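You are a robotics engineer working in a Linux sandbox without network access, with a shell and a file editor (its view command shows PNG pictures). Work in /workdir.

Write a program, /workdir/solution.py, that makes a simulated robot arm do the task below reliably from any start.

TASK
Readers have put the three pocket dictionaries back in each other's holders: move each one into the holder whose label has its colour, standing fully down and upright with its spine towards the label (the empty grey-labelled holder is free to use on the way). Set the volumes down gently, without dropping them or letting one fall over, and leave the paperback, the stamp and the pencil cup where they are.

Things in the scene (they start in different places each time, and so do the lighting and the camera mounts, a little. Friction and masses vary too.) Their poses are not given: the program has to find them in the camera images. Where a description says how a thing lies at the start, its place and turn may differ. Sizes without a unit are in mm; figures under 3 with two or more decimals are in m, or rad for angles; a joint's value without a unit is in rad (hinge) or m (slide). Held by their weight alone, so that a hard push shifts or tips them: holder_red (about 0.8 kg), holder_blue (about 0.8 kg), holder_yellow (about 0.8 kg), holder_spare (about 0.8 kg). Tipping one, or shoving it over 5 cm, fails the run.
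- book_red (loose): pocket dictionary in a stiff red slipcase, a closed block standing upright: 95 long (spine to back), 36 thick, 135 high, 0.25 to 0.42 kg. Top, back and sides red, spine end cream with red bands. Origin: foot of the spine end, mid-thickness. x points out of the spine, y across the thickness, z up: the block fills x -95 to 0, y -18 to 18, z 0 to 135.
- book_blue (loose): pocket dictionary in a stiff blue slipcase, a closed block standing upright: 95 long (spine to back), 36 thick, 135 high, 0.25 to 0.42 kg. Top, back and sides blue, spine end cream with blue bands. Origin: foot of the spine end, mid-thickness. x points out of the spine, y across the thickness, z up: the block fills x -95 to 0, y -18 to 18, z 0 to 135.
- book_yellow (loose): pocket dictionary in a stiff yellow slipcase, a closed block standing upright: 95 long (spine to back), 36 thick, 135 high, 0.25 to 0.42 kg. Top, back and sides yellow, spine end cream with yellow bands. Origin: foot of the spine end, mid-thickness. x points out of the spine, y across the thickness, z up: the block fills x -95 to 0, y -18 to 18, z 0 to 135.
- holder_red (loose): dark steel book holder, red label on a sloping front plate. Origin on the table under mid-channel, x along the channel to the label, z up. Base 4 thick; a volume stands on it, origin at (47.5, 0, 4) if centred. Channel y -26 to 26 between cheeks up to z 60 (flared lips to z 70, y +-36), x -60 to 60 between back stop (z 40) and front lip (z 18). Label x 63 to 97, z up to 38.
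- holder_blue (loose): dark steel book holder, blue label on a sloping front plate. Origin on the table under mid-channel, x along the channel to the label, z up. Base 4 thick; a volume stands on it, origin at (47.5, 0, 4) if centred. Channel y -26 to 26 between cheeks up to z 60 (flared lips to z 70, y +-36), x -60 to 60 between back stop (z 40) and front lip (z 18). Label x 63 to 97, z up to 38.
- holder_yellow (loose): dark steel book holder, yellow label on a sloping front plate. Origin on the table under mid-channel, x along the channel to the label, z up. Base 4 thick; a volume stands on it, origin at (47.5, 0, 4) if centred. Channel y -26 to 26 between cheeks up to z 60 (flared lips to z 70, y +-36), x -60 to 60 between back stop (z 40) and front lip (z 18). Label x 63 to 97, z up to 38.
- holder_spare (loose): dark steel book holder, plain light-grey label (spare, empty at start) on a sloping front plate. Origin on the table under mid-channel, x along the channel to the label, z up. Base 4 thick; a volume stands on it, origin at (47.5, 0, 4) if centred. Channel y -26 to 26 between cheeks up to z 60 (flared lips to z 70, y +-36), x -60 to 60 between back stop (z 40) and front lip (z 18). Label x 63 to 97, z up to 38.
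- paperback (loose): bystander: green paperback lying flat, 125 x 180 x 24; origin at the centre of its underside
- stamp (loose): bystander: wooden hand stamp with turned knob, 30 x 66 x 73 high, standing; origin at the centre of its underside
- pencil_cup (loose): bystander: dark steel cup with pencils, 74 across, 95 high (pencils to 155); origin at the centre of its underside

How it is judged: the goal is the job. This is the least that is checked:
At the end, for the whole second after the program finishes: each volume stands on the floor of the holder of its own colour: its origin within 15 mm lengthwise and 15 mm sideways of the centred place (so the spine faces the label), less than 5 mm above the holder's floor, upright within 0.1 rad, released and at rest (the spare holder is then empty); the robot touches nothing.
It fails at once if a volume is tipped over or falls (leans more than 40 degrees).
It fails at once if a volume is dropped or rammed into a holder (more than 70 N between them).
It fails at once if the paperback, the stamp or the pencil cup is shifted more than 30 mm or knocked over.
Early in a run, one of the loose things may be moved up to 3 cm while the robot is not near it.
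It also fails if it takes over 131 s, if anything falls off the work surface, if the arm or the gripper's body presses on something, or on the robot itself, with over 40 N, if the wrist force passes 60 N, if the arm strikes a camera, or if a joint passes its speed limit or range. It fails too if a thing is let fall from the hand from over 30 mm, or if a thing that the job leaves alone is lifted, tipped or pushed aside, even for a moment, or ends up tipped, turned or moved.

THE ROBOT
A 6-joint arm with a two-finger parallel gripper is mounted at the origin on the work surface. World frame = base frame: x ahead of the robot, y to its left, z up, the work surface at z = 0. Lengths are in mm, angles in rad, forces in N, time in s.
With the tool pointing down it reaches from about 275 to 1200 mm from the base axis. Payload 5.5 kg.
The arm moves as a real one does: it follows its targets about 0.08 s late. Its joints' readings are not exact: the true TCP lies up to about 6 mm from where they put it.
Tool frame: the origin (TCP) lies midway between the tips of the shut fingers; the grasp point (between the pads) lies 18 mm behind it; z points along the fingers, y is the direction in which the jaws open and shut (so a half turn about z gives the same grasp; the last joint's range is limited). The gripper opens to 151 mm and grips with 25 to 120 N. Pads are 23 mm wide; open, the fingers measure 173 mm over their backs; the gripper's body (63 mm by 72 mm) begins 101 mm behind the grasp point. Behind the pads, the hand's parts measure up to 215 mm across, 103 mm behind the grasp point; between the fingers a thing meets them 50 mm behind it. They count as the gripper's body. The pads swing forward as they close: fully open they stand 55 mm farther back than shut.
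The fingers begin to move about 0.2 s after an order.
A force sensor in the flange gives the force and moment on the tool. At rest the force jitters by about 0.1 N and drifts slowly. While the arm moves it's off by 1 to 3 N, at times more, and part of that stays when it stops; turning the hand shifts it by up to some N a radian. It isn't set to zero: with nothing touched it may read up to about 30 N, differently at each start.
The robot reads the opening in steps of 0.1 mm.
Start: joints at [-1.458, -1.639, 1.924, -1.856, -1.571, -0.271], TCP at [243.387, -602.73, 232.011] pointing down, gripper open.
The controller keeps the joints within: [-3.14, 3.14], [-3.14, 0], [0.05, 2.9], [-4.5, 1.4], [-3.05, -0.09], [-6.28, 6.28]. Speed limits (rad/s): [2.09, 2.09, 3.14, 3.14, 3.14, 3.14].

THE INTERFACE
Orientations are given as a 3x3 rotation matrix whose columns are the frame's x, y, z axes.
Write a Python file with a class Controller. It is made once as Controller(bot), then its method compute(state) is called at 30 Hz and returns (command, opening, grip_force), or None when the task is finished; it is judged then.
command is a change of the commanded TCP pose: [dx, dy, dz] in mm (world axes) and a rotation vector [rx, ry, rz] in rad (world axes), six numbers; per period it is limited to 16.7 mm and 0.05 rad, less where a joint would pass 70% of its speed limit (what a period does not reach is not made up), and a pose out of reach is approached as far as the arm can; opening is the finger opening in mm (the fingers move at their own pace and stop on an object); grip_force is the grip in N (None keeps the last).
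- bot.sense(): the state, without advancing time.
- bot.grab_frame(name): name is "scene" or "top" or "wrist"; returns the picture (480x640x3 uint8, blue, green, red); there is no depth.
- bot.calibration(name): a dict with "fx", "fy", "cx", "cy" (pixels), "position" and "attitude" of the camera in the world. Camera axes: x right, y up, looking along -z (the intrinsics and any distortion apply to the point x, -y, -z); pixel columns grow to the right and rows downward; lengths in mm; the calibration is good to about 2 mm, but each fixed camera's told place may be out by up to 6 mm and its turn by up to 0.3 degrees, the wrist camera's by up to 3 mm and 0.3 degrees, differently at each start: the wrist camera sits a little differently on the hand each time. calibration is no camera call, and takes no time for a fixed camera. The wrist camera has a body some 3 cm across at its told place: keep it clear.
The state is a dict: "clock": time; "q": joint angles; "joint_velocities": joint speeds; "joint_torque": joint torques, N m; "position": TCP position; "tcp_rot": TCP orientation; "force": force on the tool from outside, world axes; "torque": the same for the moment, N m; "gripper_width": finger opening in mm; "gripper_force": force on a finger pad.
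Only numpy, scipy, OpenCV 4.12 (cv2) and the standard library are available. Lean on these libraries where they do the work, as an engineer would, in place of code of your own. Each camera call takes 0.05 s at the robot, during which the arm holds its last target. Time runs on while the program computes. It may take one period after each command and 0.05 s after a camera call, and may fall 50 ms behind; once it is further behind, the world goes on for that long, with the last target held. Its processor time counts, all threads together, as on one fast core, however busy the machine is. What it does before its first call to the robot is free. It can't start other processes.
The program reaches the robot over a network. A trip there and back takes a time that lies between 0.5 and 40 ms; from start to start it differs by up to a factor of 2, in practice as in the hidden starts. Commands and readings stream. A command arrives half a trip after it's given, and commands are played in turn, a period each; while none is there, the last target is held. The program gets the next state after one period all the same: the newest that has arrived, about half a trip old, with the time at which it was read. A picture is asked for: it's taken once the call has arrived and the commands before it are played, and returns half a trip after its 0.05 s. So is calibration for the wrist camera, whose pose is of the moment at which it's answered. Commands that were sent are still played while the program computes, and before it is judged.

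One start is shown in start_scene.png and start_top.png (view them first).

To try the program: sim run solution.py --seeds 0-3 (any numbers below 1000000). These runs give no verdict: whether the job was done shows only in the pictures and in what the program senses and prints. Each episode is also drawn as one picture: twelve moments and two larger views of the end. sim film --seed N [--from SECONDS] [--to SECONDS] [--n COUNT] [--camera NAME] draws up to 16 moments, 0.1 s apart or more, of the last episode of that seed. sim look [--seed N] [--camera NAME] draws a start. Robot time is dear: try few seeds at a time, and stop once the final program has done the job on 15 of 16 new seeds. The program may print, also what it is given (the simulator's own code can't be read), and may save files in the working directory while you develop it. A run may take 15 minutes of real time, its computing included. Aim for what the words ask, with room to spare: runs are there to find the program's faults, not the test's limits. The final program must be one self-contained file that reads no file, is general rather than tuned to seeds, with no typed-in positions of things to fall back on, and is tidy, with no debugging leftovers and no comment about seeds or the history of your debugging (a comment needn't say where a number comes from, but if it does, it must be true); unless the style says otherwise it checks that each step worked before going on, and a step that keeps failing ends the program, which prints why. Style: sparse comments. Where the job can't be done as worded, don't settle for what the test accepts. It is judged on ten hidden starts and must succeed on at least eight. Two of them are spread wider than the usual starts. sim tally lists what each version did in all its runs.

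View /workdir/start_scene.png

View /workdir/start_top.png

```bash
cd /workdir; ls -la; sim --help; sim run --help; sim look --help; sim film --help; nproc
```

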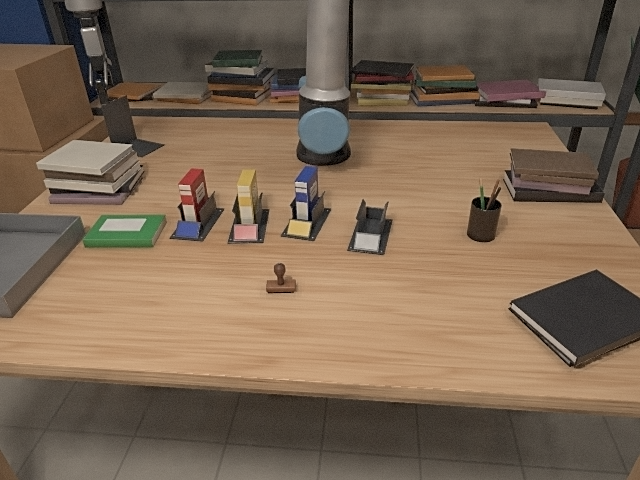

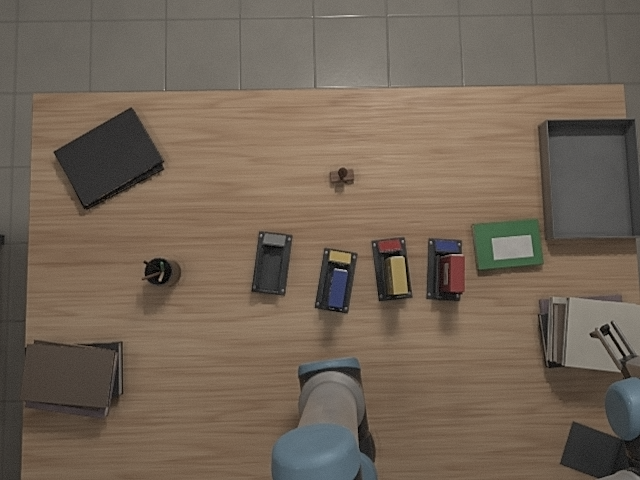

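```text
total 836
drwxr-xr-x  3 agent agent   4096 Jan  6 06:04 .
drwxr-xr-x 23 root  root    4096 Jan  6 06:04 ..
drwxr-xr-x  2 agent agent   4096 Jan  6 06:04 pics
-rw-r--r--  1 agent agent 433864 Jan  1  1970 start_scene.png
-rw-r--r--  1 agent agent 406562 Jan  1  1970 start_top.png
usage: sim [-h] {run,look,film,tally} ...

positional arguments:
  {run,look,film,tally}

options:
  -h, --help            show this help message and exit
usage: sim run [-h] [--seeds SEEDS] [--film] program

positional arguments:
  program

options:
  -h, --help     show this help message and exit
  --seeds SEEDS
  --film
usage: sim look [-h] [--seed SEED] [--camera CAMERA]

options:
  -h, --help       show this help message and exit
  --seed SEED
  --camera CAMERA
usage: sim film [-h] [--seed SEED] [--from START] [--to STOP] [--n N]
                [--camera CAMERA]

options:
  -h, --help       show this help message and exit
  --seed SEED
  --from START
  --to STOP
  --n N
  --camera CAMERA
4
```

```bash
cd /workdir; for s in 1 2 3 4 5 6; do sim look --seed $s --camera top; done; sim look --seed 1 --camera wrist; sim look --seed 1; ls pics; sim tally; python3 -c "import cv2,scipy,numpy;print(cv2.__version__,scipy.__version__,numpy.__version__)"
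```

```text
picture: /workdir/pics/look_1.png
picture: /workdir/pics/look_2.png
picture: /workdir/pics/look_3.png
picture: /workdir/pics/look_4.png
picture: /workdir/pics/look_5.png
picture: /workdir/pics/look_6.png
picture: /workdir/pics/look_7.png
picture: /workdir/pics/look_8.png
look_1.png
look_2.png
look_3.png
look_4.png
look_5.png
look_6.png
look_7.png
look_8.png
no runs yet
4.12.0 1.16.1 2.3.5
```

```bash
cd /workdir; python3 -c "
import cv2,numpy as np
I=[cv2.imread(f'pics/look_{i}.png') for i in range(1,9)]
print([i.shape for i in I])
I=[cv2.resize(i,(640,480)) for i in I]
cv2.imwrite('m.png',np.vstack([np.hstack(I[:3]),np.hstack(I[3:6]),np.hstack(I[6:]+[I[0]*0])]))"
```

View /workdir/m.png

```text
[(480, 640, 3), (480, 640, 3), (480, 640, 3), (480, 640, 3), (480, 640, 3), (480, 640, 3), (480, 640, 3), (480, 640, 3)]
```

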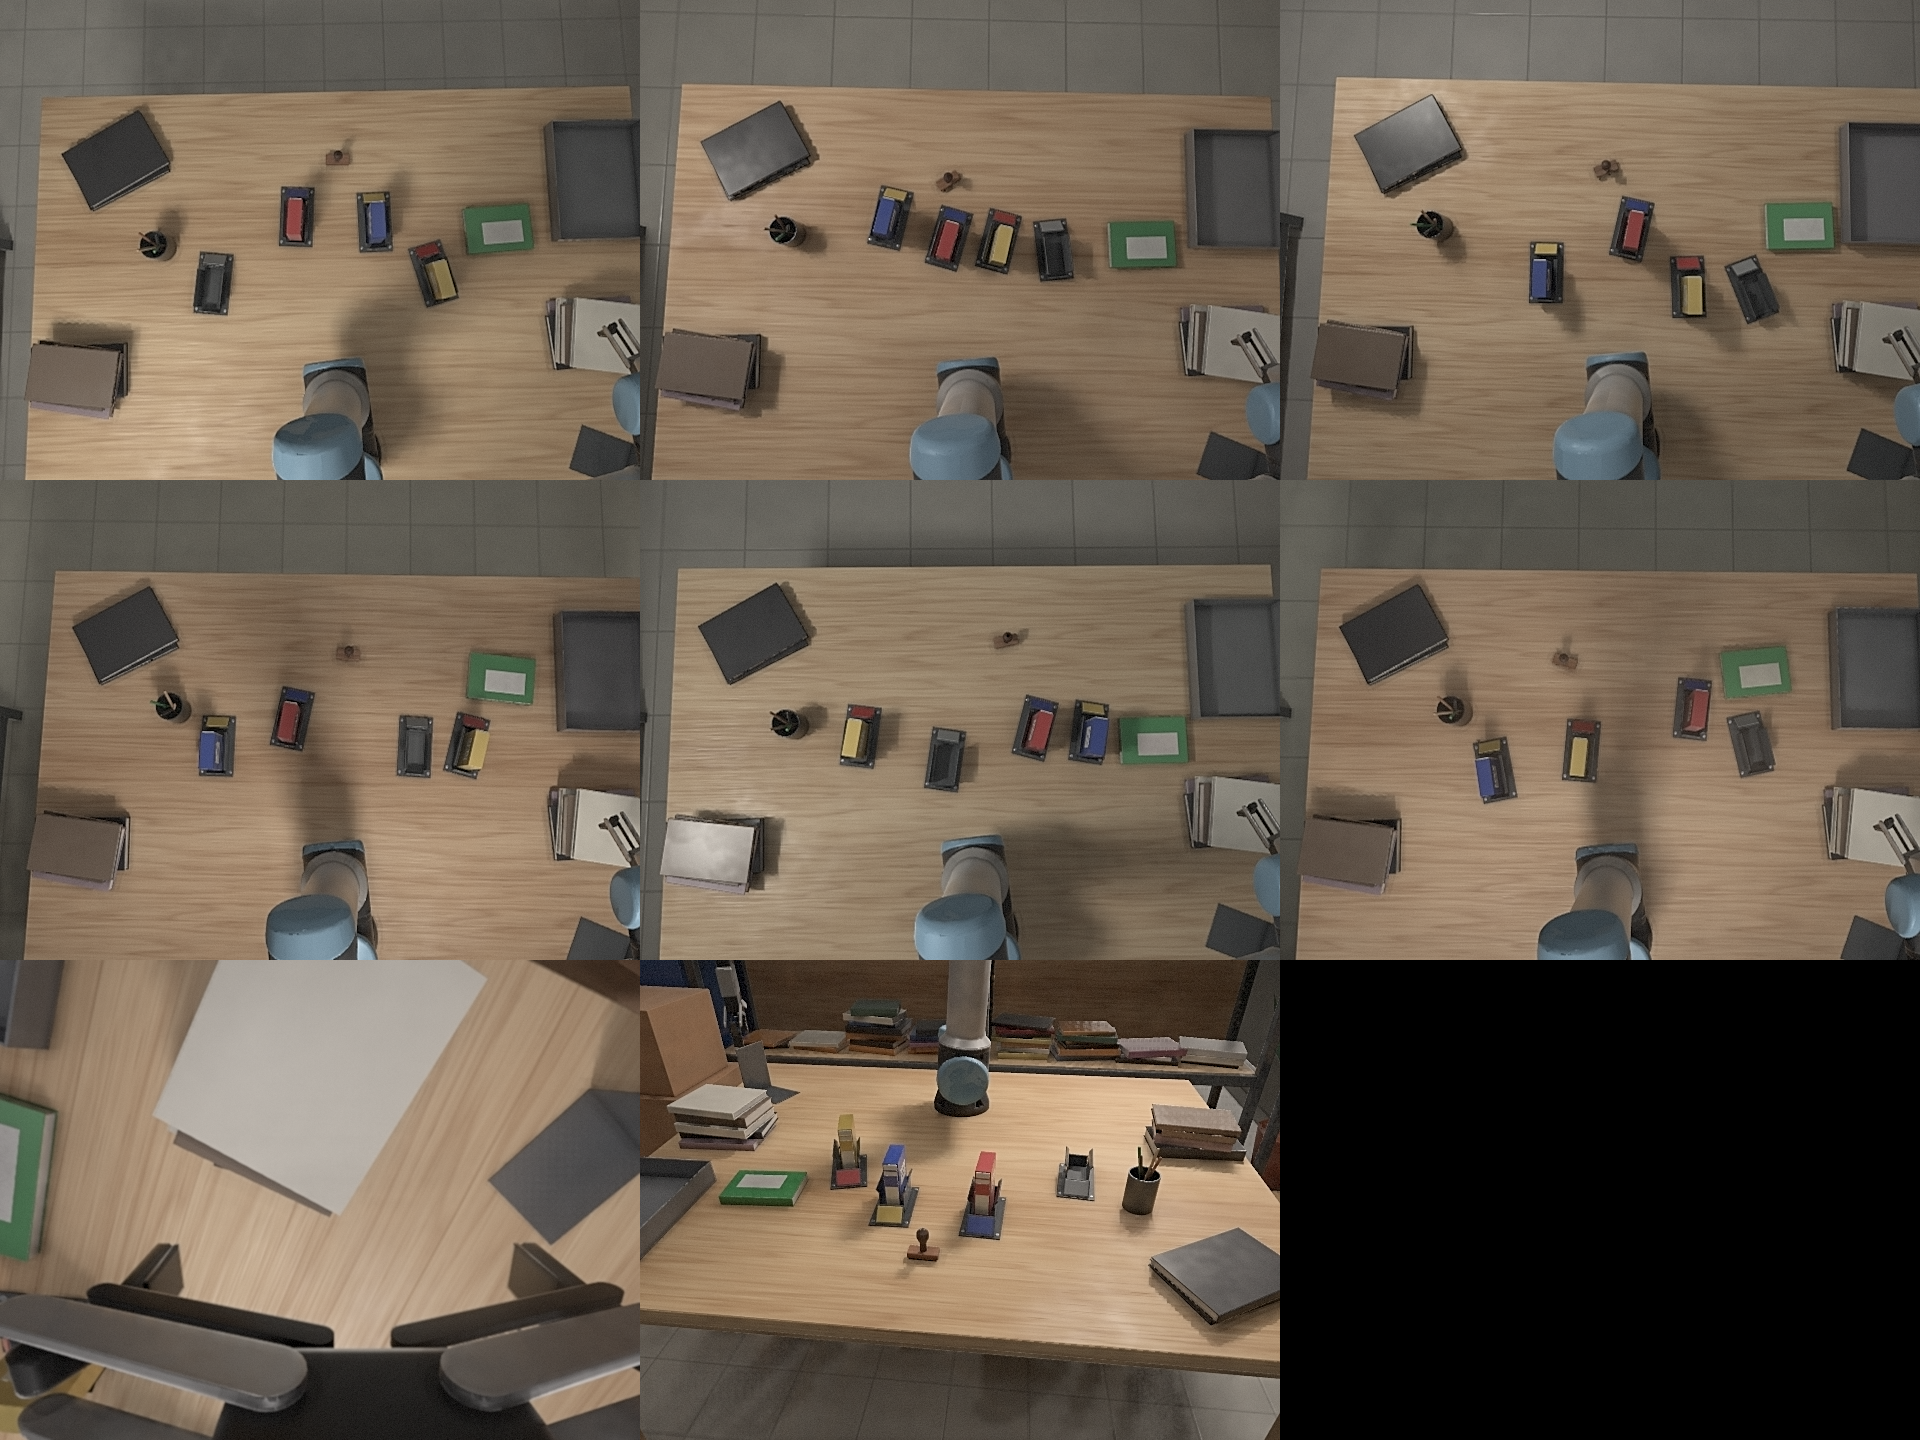

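```bash
cd /workdir; mkdir -p data; cat > probe.py <<'E'
import numpy as np, cv2, pickle, time
from scipy.spatial.transform import Rotation as Ro
np.set_printoptions(precision=3,suppress=True)
class Controller:
    def __init__(s,bot):
        s.bot=bot; s.g=s.run(); s.st=bot.sense(); s.p=np.array(s.st['position']); s.R=np.array(s.st['tcp_rot']); s.D=[]; s.w=151
    def compute(s,st):
        s.st=st
        return next(s.g,None)
    def snap(s,n):
        im=s.bot.grab_frame(n); c=s.bot.calibration(n); s.D.append((n,im,c,s.bot.sense())); return c
    def move(s,p,R,T):
        p0=s.p.copy(); rv=Ro.from_matrix(R@s.R.T).as_rotvec(); n=int(T*30); u=np.linspace(0,1,n+1); u=u*u*(3-2*u)
        for d in np.diff(u): yield (np.r_[(p-p0)*d,rv*d],s.w,40)
        s.p=np.array(p,float); s.R=R
        for i in range(12): yield (np.zeros(6),s.w,40)
        print(s.st['clock'],s.st['position']-s.p,s.st['q'],s.st['force'],s.st['gripper_width'])
    def run(s):
        print(s.st)
        for n in('top','scene','wrist'): c=s.snap(n); print(n,c)
        R=s.R; print('cam in tool',R.T@(c['position']-s.p),R.T@c['attitude'])
        cam=R.T@(c['position']-s.p)
        yield from s.move(s.p+[0,0,70],s.R,.8)
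        sg=np.sign(cam[0])
        Rn=np.array([[sg,0,0],[0,-sg,0],[0,0,-1.]])
        s.w=80
        yield from s.move(np.array([480,-250,260.]),Rn,2.5)
        s.snap('wrist'); s.snap('top')
        for p in ([480,-100,260],[480,50,260],[480,200,260],[480,200,200]):
            yield from s.move(np.array(p,float),Rn,1); s.snap('wrist')
        s.snap('scene')
        pickle.dump(s.D,open('data/p_%d.pkl'%time.time(),'wb'))
E
sim run probe.py --seeds 1; ls data
```

```text
seed 1: ran (12.0 s)
  peaks (forces smoothed over 0.04 s; joint_speed as a share of its limit): {'wrist_N': 1.36, 'joint_speed': 0.23}
  printed:
    {'clock': 0.0, 'q': array([-1.458, -1.639,  1.924, -1.856, -1.571, -0.271]), 'joint_velocities': array([-0.001,  0.001, -0.001, -0.001,  0.003,  0.002]), 'joint_torque': array([  0.004, -40.903, -47.088,  -4.525,   0.003,   0.005]), 'position': array([ 243.387, -602.731,  232.01 ]), 'tcp_rot': array([[ 0.374, -0.927, -0.   ],
           [-0.927, -0.374, -0.   ],
           [ 0.   ,  0.   , -1.   ]]), 'force': array([  2.308, -14.739,  -6.683]), 'torque': array([0.043, 0.004, 0.019]), 'gripper_force': 0.0, 'gripper_width': 150.74400000000003}
    top {'fx': 565.4440557423412, 'fy': 565.4440557423412, 'cx': 322.2431753958891, 'cy': 230.89149674566207, 'position': array([ 395.771,   55.208, 1565.544]), 'attitude': array([[-0.02 ,  0.992, -0.125],
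           [-1.   , -0.02 , -0.002],
           [-0.004,  0.125,  0.992]])}
    scene {'fx': 508.26360482313896, 'fy': 508.26360482313896, 'cx': 323.4054975281598, 'cy': 230.65490515914522, 'position': array([1620.413,  165.145,  707.896]), 'attitude': array([[-0.1  , -0.544,  0.833],
           [ 0.995, -0.062,  0.08 ],
           [ 0.008,  0.837,  0.548]])}
    wrist {'fx': 404.5520592858946, 'fy': 404.5520592858946, 'cx': 316.9987423861294, 'cy': 242.02520201702936, 'position': array([ 290.099, -677.348,  455.929]), 'attitude': array([[-0.927,  0.356,  0.119],
           [-0.375, -0.878, -0.296],
           [-0.001, -0.319,  0.948]])}
    cam in tool [  86.68   -15.372 -223.919] [[ 0.001  0.948  0.319]
     [ 1.    -0.001  0.   ]
     [ 0.001  0.319 -0.948]]
    1.45 [-0.001 -0.002  0.005] [-1.458 -1.665  1.822 -1.728 -1.571 -0.271] [  2.682 -14.418  -6.82 ] 150.74400000000003
    4.35 [0.003 0.004 0.003] [-0.807 -1.848  2.043 -1.766 -1.571 -0.807] [  3.006 -10.889  -6.728] 79.992
    5.9417 [-0.001  0.008  0.002] [-0.568 -1.947  2.108 -1.731 -1.571 -0.568] [  3.136 -11.314  -6.437] 79.992
    7.4583 [-0.001  0.009  0.002] [-0.265 -1.963  2.117 -1.725 -1.571 -0.265] [  3.425 -11.715  -6.393] 79.992
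    8.975 [-0.003  0.01   0.   ] [ 0.054 -1.889  2.071 -1.753 -1.571  0.054] [  3.243 -11.313  -6.804] 79.992
    10.4917 [-0.002  0.    -0.003] [ 0.054 -1.861  2.161 -1.87  -1.571  0.054] [  3.712 -11.26   -6.477] 79.992
seed 1 drawn, picture: /workdir/pics/film_1_1.png
1 run
p_1799215537.pkl
```

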